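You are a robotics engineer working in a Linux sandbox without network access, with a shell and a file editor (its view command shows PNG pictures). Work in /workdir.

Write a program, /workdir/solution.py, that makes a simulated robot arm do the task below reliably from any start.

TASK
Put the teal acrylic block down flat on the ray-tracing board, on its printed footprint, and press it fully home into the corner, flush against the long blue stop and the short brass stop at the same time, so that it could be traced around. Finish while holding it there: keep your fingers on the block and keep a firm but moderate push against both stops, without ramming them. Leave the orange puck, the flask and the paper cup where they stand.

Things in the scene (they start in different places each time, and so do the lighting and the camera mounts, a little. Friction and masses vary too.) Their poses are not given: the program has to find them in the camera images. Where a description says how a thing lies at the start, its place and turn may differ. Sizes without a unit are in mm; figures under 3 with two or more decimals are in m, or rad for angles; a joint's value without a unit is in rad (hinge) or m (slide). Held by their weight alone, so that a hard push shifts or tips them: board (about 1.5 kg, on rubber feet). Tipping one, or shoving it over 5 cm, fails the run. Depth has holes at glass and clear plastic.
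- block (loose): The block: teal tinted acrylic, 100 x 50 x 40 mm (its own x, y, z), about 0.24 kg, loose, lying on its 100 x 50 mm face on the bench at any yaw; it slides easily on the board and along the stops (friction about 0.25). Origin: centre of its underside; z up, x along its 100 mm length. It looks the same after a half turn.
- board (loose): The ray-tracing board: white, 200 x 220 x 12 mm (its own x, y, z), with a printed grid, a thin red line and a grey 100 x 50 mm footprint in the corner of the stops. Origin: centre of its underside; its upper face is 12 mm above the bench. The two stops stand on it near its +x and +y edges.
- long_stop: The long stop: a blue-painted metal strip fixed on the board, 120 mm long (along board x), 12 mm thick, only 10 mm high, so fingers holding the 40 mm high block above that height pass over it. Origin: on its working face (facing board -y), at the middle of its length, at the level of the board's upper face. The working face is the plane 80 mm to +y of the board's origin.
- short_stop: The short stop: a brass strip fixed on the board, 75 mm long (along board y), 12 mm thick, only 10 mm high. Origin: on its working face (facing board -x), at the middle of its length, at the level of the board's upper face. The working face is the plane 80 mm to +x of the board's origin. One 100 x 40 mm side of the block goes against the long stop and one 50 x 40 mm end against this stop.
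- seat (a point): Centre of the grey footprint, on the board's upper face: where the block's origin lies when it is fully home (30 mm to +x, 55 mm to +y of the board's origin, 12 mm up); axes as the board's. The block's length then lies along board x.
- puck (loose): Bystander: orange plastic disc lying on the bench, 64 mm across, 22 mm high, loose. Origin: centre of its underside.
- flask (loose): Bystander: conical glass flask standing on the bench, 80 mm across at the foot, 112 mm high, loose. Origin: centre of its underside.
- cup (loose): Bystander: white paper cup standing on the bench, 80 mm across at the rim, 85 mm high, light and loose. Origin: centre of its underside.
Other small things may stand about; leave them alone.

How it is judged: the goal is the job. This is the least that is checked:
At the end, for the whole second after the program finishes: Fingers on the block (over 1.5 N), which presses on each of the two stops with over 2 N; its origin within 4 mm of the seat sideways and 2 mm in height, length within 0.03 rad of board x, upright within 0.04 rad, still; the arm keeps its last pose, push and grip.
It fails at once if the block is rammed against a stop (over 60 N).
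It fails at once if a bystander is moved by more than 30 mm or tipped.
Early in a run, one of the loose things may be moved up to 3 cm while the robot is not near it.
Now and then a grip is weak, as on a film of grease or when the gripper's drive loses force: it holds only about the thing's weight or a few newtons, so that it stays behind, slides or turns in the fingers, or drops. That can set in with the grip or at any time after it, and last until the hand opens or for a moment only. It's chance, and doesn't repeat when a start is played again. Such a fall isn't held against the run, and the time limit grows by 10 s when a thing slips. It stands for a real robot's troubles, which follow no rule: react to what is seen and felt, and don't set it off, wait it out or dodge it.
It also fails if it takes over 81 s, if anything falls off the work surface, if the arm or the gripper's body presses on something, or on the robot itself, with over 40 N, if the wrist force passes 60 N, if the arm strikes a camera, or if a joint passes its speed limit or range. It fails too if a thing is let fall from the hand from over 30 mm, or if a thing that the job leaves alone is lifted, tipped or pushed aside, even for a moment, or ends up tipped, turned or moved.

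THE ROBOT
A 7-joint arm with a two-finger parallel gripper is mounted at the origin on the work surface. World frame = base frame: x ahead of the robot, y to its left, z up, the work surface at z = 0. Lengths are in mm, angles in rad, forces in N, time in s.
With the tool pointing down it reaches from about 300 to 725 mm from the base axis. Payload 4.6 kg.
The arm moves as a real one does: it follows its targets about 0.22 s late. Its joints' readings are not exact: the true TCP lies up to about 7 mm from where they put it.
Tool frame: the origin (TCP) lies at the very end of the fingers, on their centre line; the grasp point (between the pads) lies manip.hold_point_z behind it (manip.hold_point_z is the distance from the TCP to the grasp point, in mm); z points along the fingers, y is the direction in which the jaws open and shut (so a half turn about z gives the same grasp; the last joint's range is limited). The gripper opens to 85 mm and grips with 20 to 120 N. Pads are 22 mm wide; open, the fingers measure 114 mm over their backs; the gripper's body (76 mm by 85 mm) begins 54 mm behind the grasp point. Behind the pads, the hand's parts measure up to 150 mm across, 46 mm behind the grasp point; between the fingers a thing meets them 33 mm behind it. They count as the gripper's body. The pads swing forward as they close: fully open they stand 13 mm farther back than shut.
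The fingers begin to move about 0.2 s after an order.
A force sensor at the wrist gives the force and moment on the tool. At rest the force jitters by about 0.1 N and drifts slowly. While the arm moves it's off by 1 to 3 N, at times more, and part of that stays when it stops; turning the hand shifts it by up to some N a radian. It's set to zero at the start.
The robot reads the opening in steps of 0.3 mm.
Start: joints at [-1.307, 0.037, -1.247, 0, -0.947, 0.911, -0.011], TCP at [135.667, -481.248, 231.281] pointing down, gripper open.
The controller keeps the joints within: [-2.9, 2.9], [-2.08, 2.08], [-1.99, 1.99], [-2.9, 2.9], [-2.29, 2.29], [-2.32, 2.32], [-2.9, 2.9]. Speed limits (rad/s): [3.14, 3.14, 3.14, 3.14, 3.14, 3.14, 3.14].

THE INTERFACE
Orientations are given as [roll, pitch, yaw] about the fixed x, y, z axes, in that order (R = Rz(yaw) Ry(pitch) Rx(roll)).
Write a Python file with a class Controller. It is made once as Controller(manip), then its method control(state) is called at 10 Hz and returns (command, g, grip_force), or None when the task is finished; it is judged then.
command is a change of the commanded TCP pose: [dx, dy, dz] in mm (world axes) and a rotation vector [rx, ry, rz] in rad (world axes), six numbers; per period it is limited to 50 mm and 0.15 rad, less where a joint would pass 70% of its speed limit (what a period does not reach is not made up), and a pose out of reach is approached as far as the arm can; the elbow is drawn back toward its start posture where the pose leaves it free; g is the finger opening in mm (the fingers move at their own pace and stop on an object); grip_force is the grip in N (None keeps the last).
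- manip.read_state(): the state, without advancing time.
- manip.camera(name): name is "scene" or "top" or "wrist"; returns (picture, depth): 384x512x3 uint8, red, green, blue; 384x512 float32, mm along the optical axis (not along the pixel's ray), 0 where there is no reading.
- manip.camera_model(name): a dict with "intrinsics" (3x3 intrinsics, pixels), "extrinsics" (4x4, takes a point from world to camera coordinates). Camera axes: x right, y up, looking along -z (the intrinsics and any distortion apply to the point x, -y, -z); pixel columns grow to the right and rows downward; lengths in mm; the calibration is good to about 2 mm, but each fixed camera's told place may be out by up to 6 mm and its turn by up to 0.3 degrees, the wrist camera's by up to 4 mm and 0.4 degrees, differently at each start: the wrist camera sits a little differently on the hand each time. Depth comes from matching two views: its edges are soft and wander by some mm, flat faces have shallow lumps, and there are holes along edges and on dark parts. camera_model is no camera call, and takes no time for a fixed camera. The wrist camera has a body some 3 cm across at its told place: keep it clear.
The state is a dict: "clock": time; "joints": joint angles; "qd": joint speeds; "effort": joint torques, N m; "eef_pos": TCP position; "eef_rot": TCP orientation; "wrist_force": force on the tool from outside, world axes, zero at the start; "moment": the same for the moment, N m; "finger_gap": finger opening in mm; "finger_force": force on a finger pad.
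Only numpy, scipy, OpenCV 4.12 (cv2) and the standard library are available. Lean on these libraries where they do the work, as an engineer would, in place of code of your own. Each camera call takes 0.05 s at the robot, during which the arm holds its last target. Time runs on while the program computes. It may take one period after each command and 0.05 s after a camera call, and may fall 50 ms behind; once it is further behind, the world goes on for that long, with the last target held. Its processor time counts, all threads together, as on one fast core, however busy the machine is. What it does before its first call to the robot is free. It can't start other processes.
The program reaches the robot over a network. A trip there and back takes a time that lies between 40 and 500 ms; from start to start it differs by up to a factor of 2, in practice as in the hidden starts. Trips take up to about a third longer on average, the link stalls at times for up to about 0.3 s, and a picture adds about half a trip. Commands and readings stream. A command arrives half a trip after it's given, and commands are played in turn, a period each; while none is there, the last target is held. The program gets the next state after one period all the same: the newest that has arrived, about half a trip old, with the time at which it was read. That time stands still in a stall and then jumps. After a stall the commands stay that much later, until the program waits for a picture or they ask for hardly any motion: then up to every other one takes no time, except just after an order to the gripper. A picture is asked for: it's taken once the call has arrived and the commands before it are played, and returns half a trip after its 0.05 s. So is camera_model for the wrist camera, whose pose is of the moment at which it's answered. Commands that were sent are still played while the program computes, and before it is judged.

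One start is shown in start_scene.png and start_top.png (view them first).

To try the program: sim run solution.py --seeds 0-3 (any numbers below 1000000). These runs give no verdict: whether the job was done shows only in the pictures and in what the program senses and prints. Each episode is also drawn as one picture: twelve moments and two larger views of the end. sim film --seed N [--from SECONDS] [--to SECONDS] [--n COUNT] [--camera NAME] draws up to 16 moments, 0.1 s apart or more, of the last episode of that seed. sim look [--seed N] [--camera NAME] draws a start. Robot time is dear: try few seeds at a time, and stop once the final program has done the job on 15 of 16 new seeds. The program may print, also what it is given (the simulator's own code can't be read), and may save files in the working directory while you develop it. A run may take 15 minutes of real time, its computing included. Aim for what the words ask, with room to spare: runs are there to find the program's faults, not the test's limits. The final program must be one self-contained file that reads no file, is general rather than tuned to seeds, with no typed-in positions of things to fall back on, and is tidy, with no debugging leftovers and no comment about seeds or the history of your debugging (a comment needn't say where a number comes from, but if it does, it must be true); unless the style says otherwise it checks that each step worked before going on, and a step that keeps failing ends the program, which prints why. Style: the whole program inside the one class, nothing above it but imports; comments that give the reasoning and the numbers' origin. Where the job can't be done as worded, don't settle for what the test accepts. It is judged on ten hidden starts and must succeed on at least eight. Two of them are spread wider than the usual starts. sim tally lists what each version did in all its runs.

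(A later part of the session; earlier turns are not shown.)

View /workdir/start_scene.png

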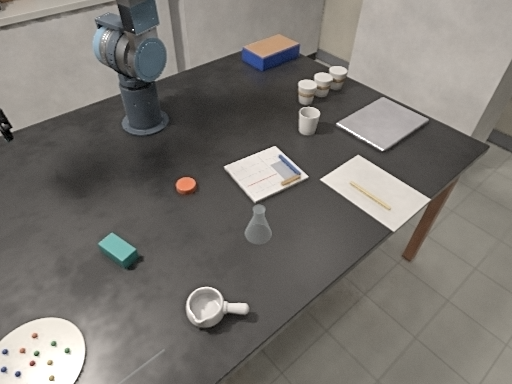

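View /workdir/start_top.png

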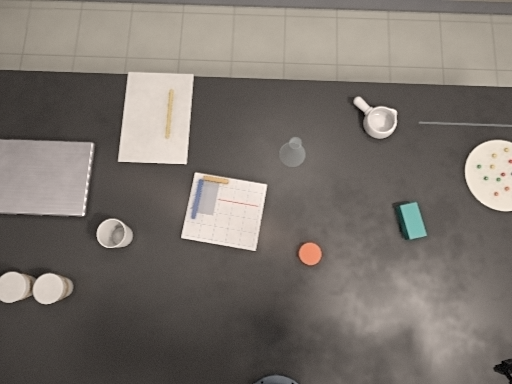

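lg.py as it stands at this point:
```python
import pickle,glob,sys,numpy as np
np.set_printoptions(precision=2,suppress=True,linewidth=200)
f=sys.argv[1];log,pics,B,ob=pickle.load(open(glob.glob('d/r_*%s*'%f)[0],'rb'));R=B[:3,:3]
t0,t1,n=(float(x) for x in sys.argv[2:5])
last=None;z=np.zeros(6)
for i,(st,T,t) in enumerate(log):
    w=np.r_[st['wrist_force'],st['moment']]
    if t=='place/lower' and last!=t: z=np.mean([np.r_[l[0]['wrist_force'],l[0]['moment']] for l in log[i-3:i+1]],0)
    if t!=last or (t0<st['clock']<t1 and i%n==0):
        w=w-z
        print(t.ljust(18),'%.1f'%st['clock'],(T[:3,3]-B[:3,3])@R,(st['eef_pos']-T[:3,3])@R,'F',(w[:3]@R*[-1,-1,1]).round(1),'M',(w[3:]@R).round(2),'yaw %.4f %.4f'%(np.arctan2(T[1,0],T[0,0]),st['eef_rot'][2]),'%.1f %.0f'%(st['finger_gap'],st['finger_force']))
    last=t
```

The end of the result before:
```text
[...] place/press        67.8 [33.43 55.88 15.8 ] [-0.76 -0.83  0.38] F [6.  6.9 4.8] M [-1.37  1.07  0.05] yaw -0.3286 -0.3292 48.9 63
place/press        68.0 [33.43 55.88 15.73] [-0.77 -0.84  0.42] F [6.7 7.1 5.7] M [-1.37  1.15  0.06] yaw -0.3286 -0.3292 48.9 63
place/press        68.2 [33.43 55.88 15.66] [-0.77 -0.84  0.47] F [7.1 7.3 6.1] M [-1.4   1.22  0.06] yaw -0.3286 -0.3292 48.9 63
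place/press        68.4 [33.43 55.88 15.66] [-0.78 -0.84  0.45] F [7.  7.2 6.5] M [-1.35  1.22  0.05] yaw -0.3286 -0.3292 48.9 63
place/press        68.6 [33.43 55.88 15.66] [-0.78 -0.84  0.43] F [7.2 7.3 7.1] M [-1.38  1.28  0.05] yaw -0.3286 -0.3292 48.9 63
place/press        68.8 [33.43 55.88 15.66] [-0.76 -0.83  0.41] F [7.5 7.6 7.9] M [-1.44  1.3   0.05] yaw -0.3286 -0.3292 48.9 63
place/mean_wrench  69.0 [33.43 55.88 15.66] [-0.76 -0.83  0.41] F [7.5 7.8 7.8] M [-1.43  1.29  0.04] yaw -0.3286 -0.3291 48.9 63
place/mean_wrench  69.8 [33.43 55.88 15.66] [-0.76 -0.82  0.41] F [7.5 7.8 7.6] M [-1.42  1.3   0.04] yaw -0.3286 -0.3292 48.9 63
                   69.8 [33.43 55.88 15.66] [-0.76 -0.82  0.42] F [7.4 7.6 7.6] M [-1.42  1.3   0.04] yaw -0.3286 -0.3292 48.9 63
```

View /workdir/pics/part_0_5.png

```bash
cd /workdir; python3 lg.py 217833156 0 13 100;  python3 lg.py 217833294 28 45.2 3 | grep press; python3 lg.py 217833294 7 8.6 1 | head -24
```

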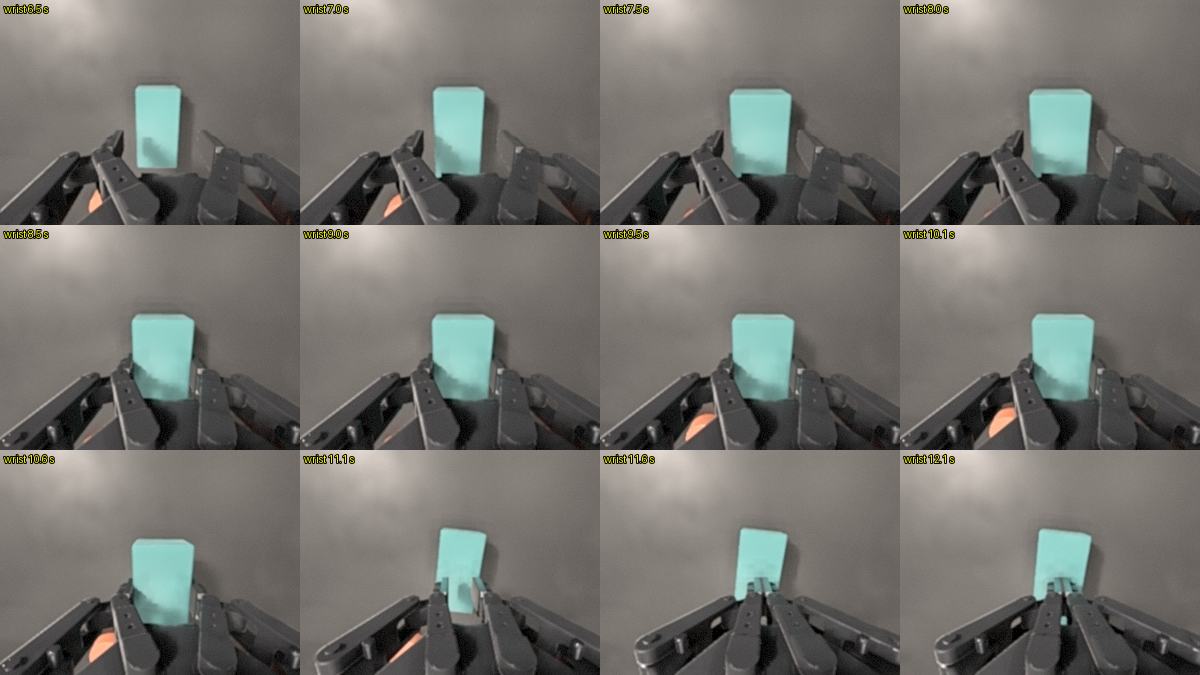

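```text
pick/find_block    0.0 [-304.64 -698.89  212.99] [-1.59 -0.43  0.37] F [-0. -0.  0.] M [-0.   -0.   -0.01] yaw -1.2888 -1.2960 85.4 0
pick/move          3.5 [ 130.45 -581.37  109.21] [-2.56 -1.29  3.79] F [ 1.7  0.2 -0.3] M [0.   0.02 0.  ] yaw 0.6762 0.6637 72.1 0
pick/look          4.5 [ 131.98 -572.29   49.66] [-0.84 -6.43 40.41] F [ 1.8 -0.2 -0.6] M [0.   0.02 0.  ] yaw 0.7105 0.6875 72.1 0
pick/move          4.9 [ 131.97 -572.28   48.51] [-0.15 -0.66  5.18] F [ 1.7  0.1 -0.7] M [ 0.01  0.02 -0.01] yaw 0.7105 0.7082 72.1 0
pick/arrive        6.3 [ 131.81 -572.07    2.6 ] [ 0.02 -0.19 17.92] F [ 1.8 -0.2 -0.1] M [-0.01  0.01 -0.  ] yaw 0.7120 0.7114 72.1 0
pick               6.7 [ 131.81 -572.07    2.6 ] [ 0.01 -0.15  1.46] F [1.7 0.1 0.1] M [ 0.    0.01 -0.  ] yaw 0.7120 0.7120 72.1 0
pick/wait          7.3 [ 131.81 -572.07    2.6 ] [ 0.39 -0.38  0.53] F [0.8 0.6 2.9] M [-0.13 -0.13  0.01] yaw 0.7120 0.7120 48.9 63
carry/move         7.5 [ 131.81 -572.07    4.43] [ 0.4  -0.38 -1.31] F [1.9 0.6 8.8] M [-0.01  0.07  0.  ] yaw 0.7120 0.7120 48.9 64
carry/look         8.3 [ 131.81 -572.07   50.6 ] [  0.05  -0.14 -25.97] F [ 2.   0.  -2.4] M [-0.01  0.01 -0.01] yaw 0.7120 0.7121 48.9 62
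let_go/look        8.7 [ 131.81 -572.07   50.6 ] [ 0.17 -0.22 -2.37] F [ 1.5  0.2 -3. ] M [-0.01  0.    0.01] yaw 0.7120 0.7121 48.9 62
let_go/move        9.4 [ 131.81 -572.07   50.11] [ 0.04 -0.13  0.7 ] F [ 1.5  0.2 -3.4] M [0.   0.01 0.01] yaw 0.7120 0.7121 48.9 62
let_go/wait        11.2 [ 131.81 -572.07    5.66] [-0.   -0.18  8.78] F [ 1.8  0.4 -2.8] M [-0.    0.   -0.01] yaw 0.7120 0.7121 48.9 62
let_go/move        11.9 [ 131.81 -572.07    8.6 ] [ 0.24 -0.34 -2.39] F [ 1.4  0.3 -0.1] M [ 0.01  0.01 -0.01] yaw 0.7120 0.7120 72.1 0
pick/move          12.5 [ 132.6  -571.47   49.6 ] [ -1.19  -0.52 -37.11] F [ 1.5  0.7 -0.5] M [-0.01  0.01  0.  ] yaw 0.7112 0.7121 72.1 0
pick/look          12.8 [ 134.97 -569.65   49.6 ] [-2.87 -2.8  -8.93] F [ 1.6  0.5 -0.1] M [0.   0.02 0.02] yaw 0.7089 0.7121 72.1 0
pick/move          13.2 [ 134.89 -569.72   48.46] [-0.85 -0.84  1.5 ] F [ 1.7  0.5 -0.1] M [-0.  0. -0.] yaw 0.7090 0.7096 72.1 0
pick/arrive        14.6 [ 131.82 -572.68    2.98] [ 1.31  1.1  18.4 ] F [ 1.5  0.6 -0.1] M [ 0.    0.02 -0.01] yaw 0.7123 0.7110 72.1 0
pick               15.0 [ 131.82 -572.68    2.98] [ 0.06 -0.12  1.47] F [ 1.8  0.4 -0.4] M [-0.01  0.02 -0.  ] yaw 0.7123 0.7122 72.1 0
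pick/wait          15.6 [ 131.82 -572.68    2.98] [ 0.37 -0.51  0.69] F [-1.4  2.8  1.8] M [-0.33 -0.29 -0.01] yaw 0.7123 0.7122 48.9 62
carry/move         15.8 [ 131.82 -572.68    4.81] [ 0.38 -0.51 -1.16] F [ 3.  -0.4  7.6] M [ 0.03  0.23 -0.  ] yaw 0.7123 0.7122 48.9 63
carry/look         16.6 [ 131.82 -572.68   50.98] [  0.05  -0.27 -25.23] F [ 1.7  0.  -2.8] M [-0.01  0.01 -0.  ] yaw 0.7123 0.7123 48.9 62
let_go/look        17.0 [ 131.82 -572.68   50.98] [ 0.1  -0.3  -1.88] F [ 1.4  0.2 -2.8] M [-0.  0.  0.] yaw 0.7123 0.7123 48.9 62
let_go/move        17.7 [ 131.82 -572.68   50.42] [-0.07 -0.19  0.75] F [ 1.4  0.2 -3. ] M [ 0.    0.01 -0.01] yaw 0.7123 0.7123 48.9 62
let_go/wait        19.4 [ 131.82 -572.68    6.47] [-0.04 -0.22  9.8 ] F [ 1.6  0.5 -3. ] M [-0.01  0.01  0.01] yaw 0.7123 0.7123 48.9 62
let_go/move        20.1 [ 131.82 -572.68    9.39] [ 0.18 -0.36 -2.41] F [1.5 0.2 0. ] M [ 0.01  0.01 -0.  ] yaw 0.7123 0.7123 72.1 0
pick/move          20.7 [ 132.64 -572.01   49.98] [ -1.13  -0.7  -34.74] F [ 2.5  0.6 -0.6] M [-0.01  0.02 -0.  ] yaw 0.7114 0.7122 72.1 0
pick/look          21.0 [ 135.1  -570.     49.98] [-3.   -3.11 -6.74] F [ 1.5 -0.   0.1] M [-0.01  0.03 -0.  ] yaw 0.7086 0.7123 72.1 0
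pick/move          21.4 [ 135.03 -570.07   48.83] [-0.65 -0.52  1.52] F [ 1.6  0.2 -0.1] M [0.01 0.01 0.  ] yaw 0.7087 0.7093 72.1 0
pick/arrive        22.8 [ 132.24 -572.78    2.96] [ 1.14  0.96 17.73] F [ 1.2 -0.1  0.1] M [ 0.    0.02 -0.01] yaw 0.7122 0.7109 72.1 0
pick               23.2 [ 132.24 -572.78    2.96] [ 0.09 -0.07  1.67] F [ 1.3  0.1 -0.3] M [-0.01  0.01 -0.  ] yaw 0.7122 0.7120 72.1 0
pick/wait          23.8 [ 132.24 -572.78    2.96] [ 0.22 -0.34  0.58] F [10.3 -6.5 26.5] M [ 0.79  1.15 -0.01] yaw 0.7122 0.7122 48.9 58
carry/move         24.0 [ 132.24 -572.78    4.79] [ 0.4  -0.46 -1.16] F [ 2.8 -0.4  7.4] M [0.05 0.22 0.01] yaw 0.7122 0.7121 48.9 63
carry/look         24.8 [ 132.24 -572.78   50.96] [  0.06  -0.22 -26.  ] F [ 1.6  0.3 -3.1] M [-0.02  0.01 -0.01] yaw 0.7122 0.7122 48.9 62
let_go/look        25.2 [ 132.24 -572.78   50.96] [ 0.16 -0.28 -2.37] F [ 1.4  0.  -3.1] M [-0.   -0.    0.01] yaw 0.7122 0.7122 48.9 62
let_go/move        25.9 [ 132.24 -572.78   50.4 ] [-0.04 -0.14  0.74] F [ 1.5  0.5 -3.2] M [-0.01  0.01  0.  ] yaw 0.7122 0.7122 48.9 62
let_go/wait        27.6 [ 132.24 -572.78    6.44] [-0.   -0.18  9.79] F [ 0.9  0.3 -3.6] M [-0.   -0.01  0.01] yaw 0.7122 0.7122 48.9 62
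let_go/move        28.3 [ 132.24 -572.78    9.35] [ 0.22 -0.34 -2.39] F [1.5 0.4 0.1] M [-0.01  0.02  0.01] yaw 0.7122 0.7121 72.1 0
pick/move          28.9 [ 133.   -572.15   49.96] [ -1.04  -0.62 -34.74] F [ 1.9  0.2 -1.1] M [-0.    0.02  0.  ] yaw 0.7112 0.7122 72.1 0
pick/look          29.2 [ 135.26 -570.26   49.96] [-2.73 -2.94 -7.24] F [ 1.5  0.3 -0. ] M [0.01 0.01 0.01] yaw 0.7082 0.7122 72.1 0
pick/move          29.6 [ 135.19 -570.32   48.81] [-0.6  -0.63  1.57] F [ 1.4  0.3 -0.4] M [ 0.01  0.01 -0.  ] yaw 0.7083 0.7090 72.1 0
pick/arrive        31.0 [ 132.48 -573.02    3.  ] [ 1.2   1.05 19.09] F [ 1.   0.1 -0.1] M [-0.    0.02 -0.  ] yaw 0.7120 0.7106 72.1 0
pick               31.4 [ 132.48 -573.02    3.  ] [ 0.08 -0.11  1.83] F [ 1.5  0.2 -0.1] M [-0.    0.01  0.01] yaw 0.7120 0.7118 72.1 0
pick/wait          32.1 [ 132.48 -573.02    3.  ] [ 0.37 -0.52  0.67] F [ 3.  -0.3  6.7] M [0.05 0.22 0.02] yaw 0.7120 0.7119 48.9 63
carry/move         32.3 [ 132.48 -573.02    4.83] [ 0.37 -0.51 -1.17] F [ 2.9 -0.5  7.2] M [0.04 0.22 0.  ] yaw 0.7120 0.7119 48.9 63
carry/look         33.1 [ 132.48 -573.02   51.  ] [ -0.03  -0.24 -29.64] F [ 1.7  0.6 -3.2] M [-0.   -0.   -0.01] yaw 0.7120 0.7119 48.9 62
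let_go/look        33.5 [ 132.48 -573.02   51.  ] [ 0.13 -0.35 -2.76] F [ 1.7  0.5 -2.4] M [-0.02  0.01  0.02] yaw 0.7120 0.7119 48.9 62
let_go/move        34.2 [ 132.48 -573.02   50.44] [-0.08 -0.2   0.75] F [ 1.1  0.1 -3.2] M [-0.   -0.    0.01] yaw 0.7120 0.7120 48.9 62
let_go/wait        36.0 [ 132.48 -573.02    6.5 ] [-0.03 -0.24 10.11] F [ 1.7  0.3 -2.9] M [-0.01  0.01  0.  ] yaw 0.7120 0.7119 48.9 62
let_go/move        36.7 [ 132.48 -573.02    9.41] [ 0.17 -0.37 -2.41] F [1.6 0.2 0.2] M [0.01 0.03 0.01] yaw 0.7120 0.7119 72.1 0
                   37.3 [ 132.48 -573.02   50.  ] [ -0.26  -0.07 -33.32] F [ 0.9  0.3 -0.4] M [-0.01  0.    0.  ] yaw 0.7120 0.7119 72.1 0
place/press        29.2 [28.23 51.49 17.27] [-0.   -0.26  1.57] F [-0.1 -0.1  0.3] M [-0.01  0.01  0.01] yaw -0.3284 -0.3284 48.9 62
place/press        29.5 [28.47 51.73 17.27] [-0.24 -0.49  0.84] F [-0.1 -0.1  0.1] M [-0.   -0.01  0.02] yaw -0.3284 -0.3284 48.9 62
place/press        29.8 [28.71 51.97 17.27] [-0.48 -0.74  0.2 ] F [-0.3 -0.2  0.3] M [-0.    0.01  0.01] yaw -0.3284 -0.3284 48.9 62
place/press        30.1 [28.95 52.21 17.27] [-0.78 -1.01 -0.33] F [ 0.  -0.   0.2] M [-0.   -0.   -0.02] yaw -0.3284 -0.3284 48.9 62
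place/press        30.4 [29.19 52.45 17.27] [-0.29 -0.75  0.1 ] F [-0.  -0.1 -0. ] M [-0.    0.01  0.01] yaw -0.3284 -0.3284 48.9 62
place/press        30.7 [29.43 52.69 17.27] [-0.31 -0.84  0.2 ] F [ 0.1 -0.1  0.2] M [-0.02 -0.01 -0.01] yaw -0.3284 -0.3284 48.9 62
place/press        31.0 [29.67 52.93 17.27] [-0.31 -0.89  0.23] F [-0.  -0.2 -0.1] M [0.   0.01 0.01] yaw -0.3284 -0.3286 48.9 62
place/press        31.3 [29.91 53.17 17.28] [-0.39 -0.76  0.24] F [-0.2 -0.1 -0. ] M [ 0.   -0.01 -0.01] yaw -0.3284 -0.3285 48.9 62
place/press        31.6 [30.15 53.41 17.28] [-0.45 -0.71  0.23] F [-0.   0.1  0.1] M [ 0.01 -0.01  0.01] yaw -0.3284 -0.3284 48.9 62
place/press        31.9 [30.39 53.65 17.28] [-0.47 -0.72  0.23] F [-0.1 -0.1  0.1] M [-0.   -0.    0.01] yaw -0.3284 -0.3284 48.9 62
place/press        32.2 [30.63 53.89 17.28] [-0.45 -0.71  0.23] F [ 0.1 -0.  -0.1] M [-0.01 -0.    0.  ] yaw -0.3284 -0.3284 48.9 62
place/press        32.5 [30.87 54.13 17.28] [-0.45 -0.71  0.23] F [-0.  -0.1 -0. ] M [0.   0.   0.01] yaw -0.3284 -0.3284 48.9 62
place/press        32.8 [31.11 54.37 17.28] [-0.46 -0.7   0.24] F [-0.2 -0.1 -0.1] M [-0.  0. -0.] yaw -0.3284 -0.3284 48.9 62
place/press        33.1 [31.35 54.61 17.28] [-0.47 -0.71  0.23] F [-0.   0.   0.1] M [-0.01  0.01 -0.  ] yaw -0.3284 -0.3284 48.9 62
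place/press        33.3 [31.59 54.85 17.28] [-0.48 -0.73  0.23] F [ 0.1 -0.1  0.2] M [0.   0.01 0.01] yaw -0.3284 -0.3284 48.9 62
place/press        33.7 [31.83 55.09 17.28] [-0.56 -0.77  0.19] F [0.8 0.1 0.2] M [-0.03  0.2  -0.02] yaw -0.3284 -0.3284 48.9 62
place/press        33.8 [31.87 55.25 17.28] [-0.59 -0.84  0.15] F [1.9 0.2 0.2] M [-0.08  0.4  -0.04] yaw -0.3284 -0.3284 48.9 62
place/press        34.3 [31.91 55.49 17.28] [-0.55 -0.87  0.06] F [5.5 1.2 1. ] M [-0.23  1.1  -0.1 ] yaw -0.3284 -0.3284 48.9 62
place/press        34.6 [31.91 55.73 17.28] [-0.57 -1.08  0.04] F [5.7 2.6 1.8] M [-0.51  1.13 -0.1 ] yaw -0.3284 -0.3285 48.9 62
place/press        34.9 [31.91 55.85 17.28] [-0.56 -1.17  0.03] F [5.8 4.  2.6] M [-0.81  1.12 -0.07] yaw -0.3289 -0.3286 48.9 62
place/press        35.1 [31.91 55.91 17.17] [-0.57 -1.22  0.12] F [5.9 5.1 2.8] M [-1.01  1.13 -0.06] yaw -0.3289 -0.3286 48.9 63
place/press        35.5 [31.91 55.91 17.07] [-0.58 -1.22  0.19] F [5.6 6.1 2.9] M [-1.17  1.12  0.01] yaw -0.3289 -0.3289 48.9 63
place/press        35.8 [31.91 55.91 16.96] [-0.58 -1.21  0.21] F [5.7 6.1 2.9] M [-1.23  1.11  0.05] yaw -0.3289 -0.3290 48.9 63
place/press        36.1 [31.91 55.91 16.86] [-0.58 -1.21  0.24] F [5.5 6.3 3.1] M [-1.23  1.09  0.04] yaw -0.3289 -0.3290 48.9 63
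place/press        36.4 [31.91 55.91 16.75] [-0.57 -1.21  0.3 ] F [5.5 5.9 3.5] M [-1.21  1.1   0.04] yaw -0.3289 -0.3290 48.9 63
place/press        36.7 [31.91 55.91 16.65] [-0.57 -1.21  0.35] F [5.5 6.1 3.1] M [-1.23  1.07  0.04] yaw -0.3289 -0.3290 48.9 63
place/press        37.0 [31.91 55.92 16.54] [-0.57 -1.21  0.4 ] F [5.3 6.  3.1] M [-1.21  1.08  0.03] yaw -0.3289 -0.3290 48.9 63
place/press        37.3 [31.91 55.92 16.44] [-0.58 -1.22  0.45] F [5.5 6.  3.1] M [-1.19  1.09  0.03] yaw -0.3289 -0.3290 48.9 63
place/press        37.6 [31.91 55.92 16.37] [-0.57 -1.22  0.45] F [5.5 5.9 3. ] M [-1.21  1.08  0.03] yaw -0.3289 -0.3290 48.9 63
place/press        37.9 [31.91 55.92 16.26] [-0.57 -1.21  0.52] F [5.5 6.  2.9] M [-1.19  1.07  0.04] yaw -0.3289 -0.3290 48.9 63
place/press        38.2 [31.91 55.92 16.16] [-0.58 -1.22  0.57] F [5.3 6.  3.2] M [-1.19  1.06  0.02] yaw -0.3289 -0.3290 48.9 63
place/press        38.5 [31.91 55.92 16.05] [-0.58 -1.21  0.63] F [5.5 5.9 3. ] M [-1.19  1.07  0.04] yaw -0.3289 -0.3290 48.9 63
place/press        38.8 [31.91 55.92 15.95] [-0.58 -1.21  0.67] F [5.4 6.1 3. ] M [-1.2   1.08  0.04] yaw -0.3289 -0.3290 48.9 63
place/press        39.1 [31.91 55.92 15.84] [-0.58 -1.22  0.72] F [5.6 5.9 2.8] M [-1.2   1.07  0.05] yaw -0.3289 -0.3290 48.9 63
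place/press        39.4 [31.91 55.92 15.74] [-0.58 -1.22  0.78] F [5.4 6.1 3.2] M [-1.19  1.08  0.04] yaw -0.3289 -0.3290 48.9 63
place/press        39.7 [31.91 55.92 15.63] [-0.57 -1.21  0.82] F [6.  6.3 3.1] M [-1.27  1.15  0.04] yaw -0.3289 -0.3290 48.9 63
place/press        40.0 [31.91 55.92 15.53] [-0.56 -1.21  0.86] F [6.1 6.4 3.2] M [-1.28  1.2   0.04] yaw -0.3289 -0.3290 48.9 63
place/press        40.2 [31.91 55.92 15.46] [-0.57 -1.21  0.89] F [6.  6.6 3.3] M [-1.27  1.17  0.03] yaw -0.3289 -0.3290 48.9 63
place/press        40.6 [31.91 55.92 15.35] [-0.58 -1.21  0.91] F [6.3 6.9 3.6] M [-1.35  1.25  0.02] yaw -0.3289 -0.3290 48.9 63
place/press        40.9 [31.91 55.92 15.25] [-0.56 -1.21  0.98] F [6.1 6.9 3.6] M [-1.35  1.24  0.02] yaw -0.3289 -0.3290 48.9 63
place/press        41.2 [31.91 55.92 15.14] [-0.37 -1.04  1.03] F [5.5 5.7 2.5] M [-1.15  1.14 -0.02] yaw -0.3289 -0.3291 48.9 63
place/press        41.4 [31.91 55.92 15.04] [-0.36 -1.03  1.1 ] F [6.1 6.  3.1] M [-1.2   1.2  -0.01] yaw -0.3289 -0.3292 48.9 63
place/press        41.8 [31.91 55.92 14.93] [-0.36 -1.03  1.14] F [6.4 6.2 3.3] M [-1.21  1.22 -0.01] yaw -0.3289 -0.3291 48.9 63
place/press        42.1 [31.92 55.92 14.83] [-0.36 -1.03  1.13] F [6.  5.9 3.4] M [-1.19  1.22 -0.  ] yaw -0.3289 -0.3291 48.9 63
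place/press        42.4 [31.92 55.92 14.72] [-0.35 -1.04  1.13] F [6.3 5.9 3.6] M [-1.2   1.24 -0.01] yaw -0.3289 -0.3292 48.9 63
place/press        42.7 [31.92 55.92 14.62] [-0.37 -1.03  1.21] F [6.8 6.2 4.6] M [-1.19  1.3  -0.01] yaw -0.3289 -0.3291 48.9 63
place/press        43.0 [31.92 55.92 14.51] [-0.39 -1.03  1.27] F [6.9 6.6 5.6] M [-1.27  1.3  -0.01] yaw -0.3289 -0.3291 48.9 63
place/press        43.3 [31.92 55.92 14.48] [-0.38 -1.02  1.28] F [7.7 6.9 6.8] M [-1.31  1.42 -0.01] yaw -0.3289 -0.3291 48.9 63
place/press        43.6 [31.92 55.92 14.48] [-0.39 -1.01  1.27] F [7.9 7.  8.6] M [-1.3   1.5  -0.01] yaw -0.3289 -0.3291 48.9 63
place/press        43.9 [31.92 55.96 14.48] [-0.39 -1.07  1.26] F [8.1 7.1 8.9] M [-1.32  1.53 -0.01] yaw -0.3289 -0.3291 48.9 63
place/press        44.2 [31.92 56.02 14.48] [-0.38 -1.12  1.26] F [8.3 6.8 9.3] M [-1.31  1.52 -0.01] yaw -0.3289 -0.3291 48.9 63
place/press        44.5 [31.92 56.04 14.48] [-0.38 -1.14  1.26] F [7.7 7.4 9.5] M [-1.39  1.46 -0.01] yaw -0.3289 -0.3291 48.9 63
place/press        44.8 [31.92 56.04 14.48] [-0.39 -1.14  1.24] F [ 8.3  7.7 10.9] M [-1.41  1.52 -0.01] yaw -0.3289 -0.3292 48.9 64
place/press        58.0 [29.15 51.48 17.29] [ 0.01 -0.26  1.66] F [ 0.1 -0.1  0. ] M [-0.01  0.01  0.  ] yaw -0.3286 -0.3287 48.9 62
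pick/find_block    0.0 [-184.22 -716.86  224.4 ] [-1.69 -1.59  0.54] F [-0. -0.  0.] M [ 0.01 -0.    0.01] yaw -1.2958 -1.2960 85.4 0
pick/move          3.3 [ 146.4  -405.88  114.84] [-6.52 -5.7   5.33] F [-0.6 -0.5  0.2] M [ 0.04 -0.04  0.  ] yaw -1.2502 -1.2515 72.1 0
pick/look          4.6 [ 151.6  -404.03   52.  ] [-5.   -2.09 65.1 ] F [ 0.2 -0.4  0.1] M [ 0.01  0.01 -0.02] yaw -1.2283 -1.2512 72.1 0
pick/move          5.0 [ 151.58 -404.04   50.82] [-1.9  -0.91 26.4 ] F [ 0.4 -0.2 -0. ] M [-0.  0. -0.] yaw -1.2283 -1.2373 72.1 0
pick/arrive        6.6 [ 150.69 -404.7     3.79] [ 0.63  0.35 26.44] F [-0.1 -0.3 -0.2] M [ 0.01 -0.01 -0.01] yaw -1.2261 -1.2271 72.1 0
pick               7.1 [ 150.69 -404.7     3.79] [0.11 0.11 1.9 ] F [0.  0.3 0.1] M [-0.   -0.01  0.02] yaw -1.2261 -1.2258 72.1 0
pick               7.1 [ 150.69 -404.7     3.79] [0.13 0.01 1.14] F [-0.3 -0.  -0. ] M [ 0.01 -0.01  0.01] yaw -1.2261 -1.2259 72.1 0
pick               7.3 [ 150.69 -404.7     3.79] [ 0.18 -0.11  0.59] F [-0.1  0.1  0.2] M [ 0.01 -0.    0.01] yaw -1.2261 -1.2260 72.1 0
pick               7.4 [ 150.69 -404.7     3.79] [ 0.25 -0.17  0.45] F [-0.2 -0.1 -0. ] M [ 0.01 -0.01  0.01] yaw -1.2261 -1.2261 72.1 0
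pick               7.5 [ 150.69 -404.7     3.79] [ 0.31 -0.2   0.36] F [-0.2 -0.2  0.3] M [ 0.02 -0.02 -0.01] yaw -1.2261 -1.2261 72.1 0
pick               7.5 [ 150.69 -404.7     3.79] [ 0.34 -0.22  0.31] F [-0.2 -0.   0.2] M [ 0.01 -0.02 -0.  ] yaw -1.2261 -1.2261 72.1 0
pick               7.6 [ 150.69 -404.7     3.79] [ 0.38 -0.22  0.26] F [-0.1  0.1 -0.2] M [ 0.02 -0.02  0.01] yaw -1.2261 -1.2262 68.6 0
pick/wait          7.8 [ 150.69 -404.7     3.79] [ 0.31 -0.23  0.25] F [ 3.3 -4.7 57.8] M [ 0.71  1.03 -0.03] yaw -1.2261 -1.2262 49.4 44
pick/wait          7.9 [ 150.69 -404.7     3.79] [ 0.49 -0.3   0.47] F [-0.3 -0.7  6. ] M [ 0.22 -0.06  0.01] yaw -1.2261 -1.2262 49.1 63
carry/move         8.0 [ 150.71 -404.69    5.61] [ 0.47 -0.3  -1.36] F [-0.3 -1.   7.5] M [ 0.24 -0.05  0.  ] yaw -1.2261 -1.2262 49.1 63
carry/move         8.1 [ 150.76 -404.65   10.81] [ 0.42 -0.35 -6.56] F [-0.2 -0.9  9.8] M [ 0.24 -0.05 -0.  ] yaw -1.2261 -1.2262 49.1 63
carry/move         8.2 [ 150.85 -404.6    18.6 ] [  0.33  -0.4  -14.36] F [-0.3 -0.8 11.5] M [ 0.25 -0.03  0.01] yaw -1.2261 -1.2262 49.1 63
carry/move         8.3 [ 150.94 -404.53   27.78] [  0.23  -0.47 -23.55] F [-0.6 -1.  10.9] M [ 0.23 -0.06 -0.01] yaw -1.2261 -1.2262 49.1 63
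carry/move         8.4 [ 151.04 -404.46   36.97] [  0.14  -0.53 -32.72] F [-1.1 -0.9  9.9] M [ 0.21 -0.09  0.  ] yaw -1.2261 -1.2262 49.1 63
carry/move         8.5 [ 151.12 -404.41   44.75] [  0.02  -0.59 -40.49] F [-1.9 -0.   3.3] M [ 0.06 -0.34 -0.  ] yaw -1.2261 -1.2262 49.1 63
carry/move         8.6 [ 151.18 -404.37   49.95] [ -0.91  -0.48 -45.2 ] F [ 0.1  0.3 -3.7] M [-0.01 -0.01  0.01] yaw -1.2261 -1.2262 49.1 62
carry/look         8.8 [ 151.2  -404.35   51.78] [ -0.62  -0.45 -36.46] F [-0.5 -0.3 -3. ] M [-0.01 -0.03  0.  ] yaw -1.2261 -1.2262 49.1 62
carry/move         9.2 [ 151.45 -403.29   51.77] [-0.02 -1.37 -5.74] F [ 0.1 -0.  -2.4] M [-0.   -0.02 -0.  ] yaw -1.2238 -1.2262 49.1 62
carry/look         12.7 [-18.65 -14.48  50.73] [ 36.53 -16.33   0.18] F [-1.2 -0.1 -2.9] M [ 0.03 -0.08  0.01] yaw -0.3637 -0.4371 49.1 62
```

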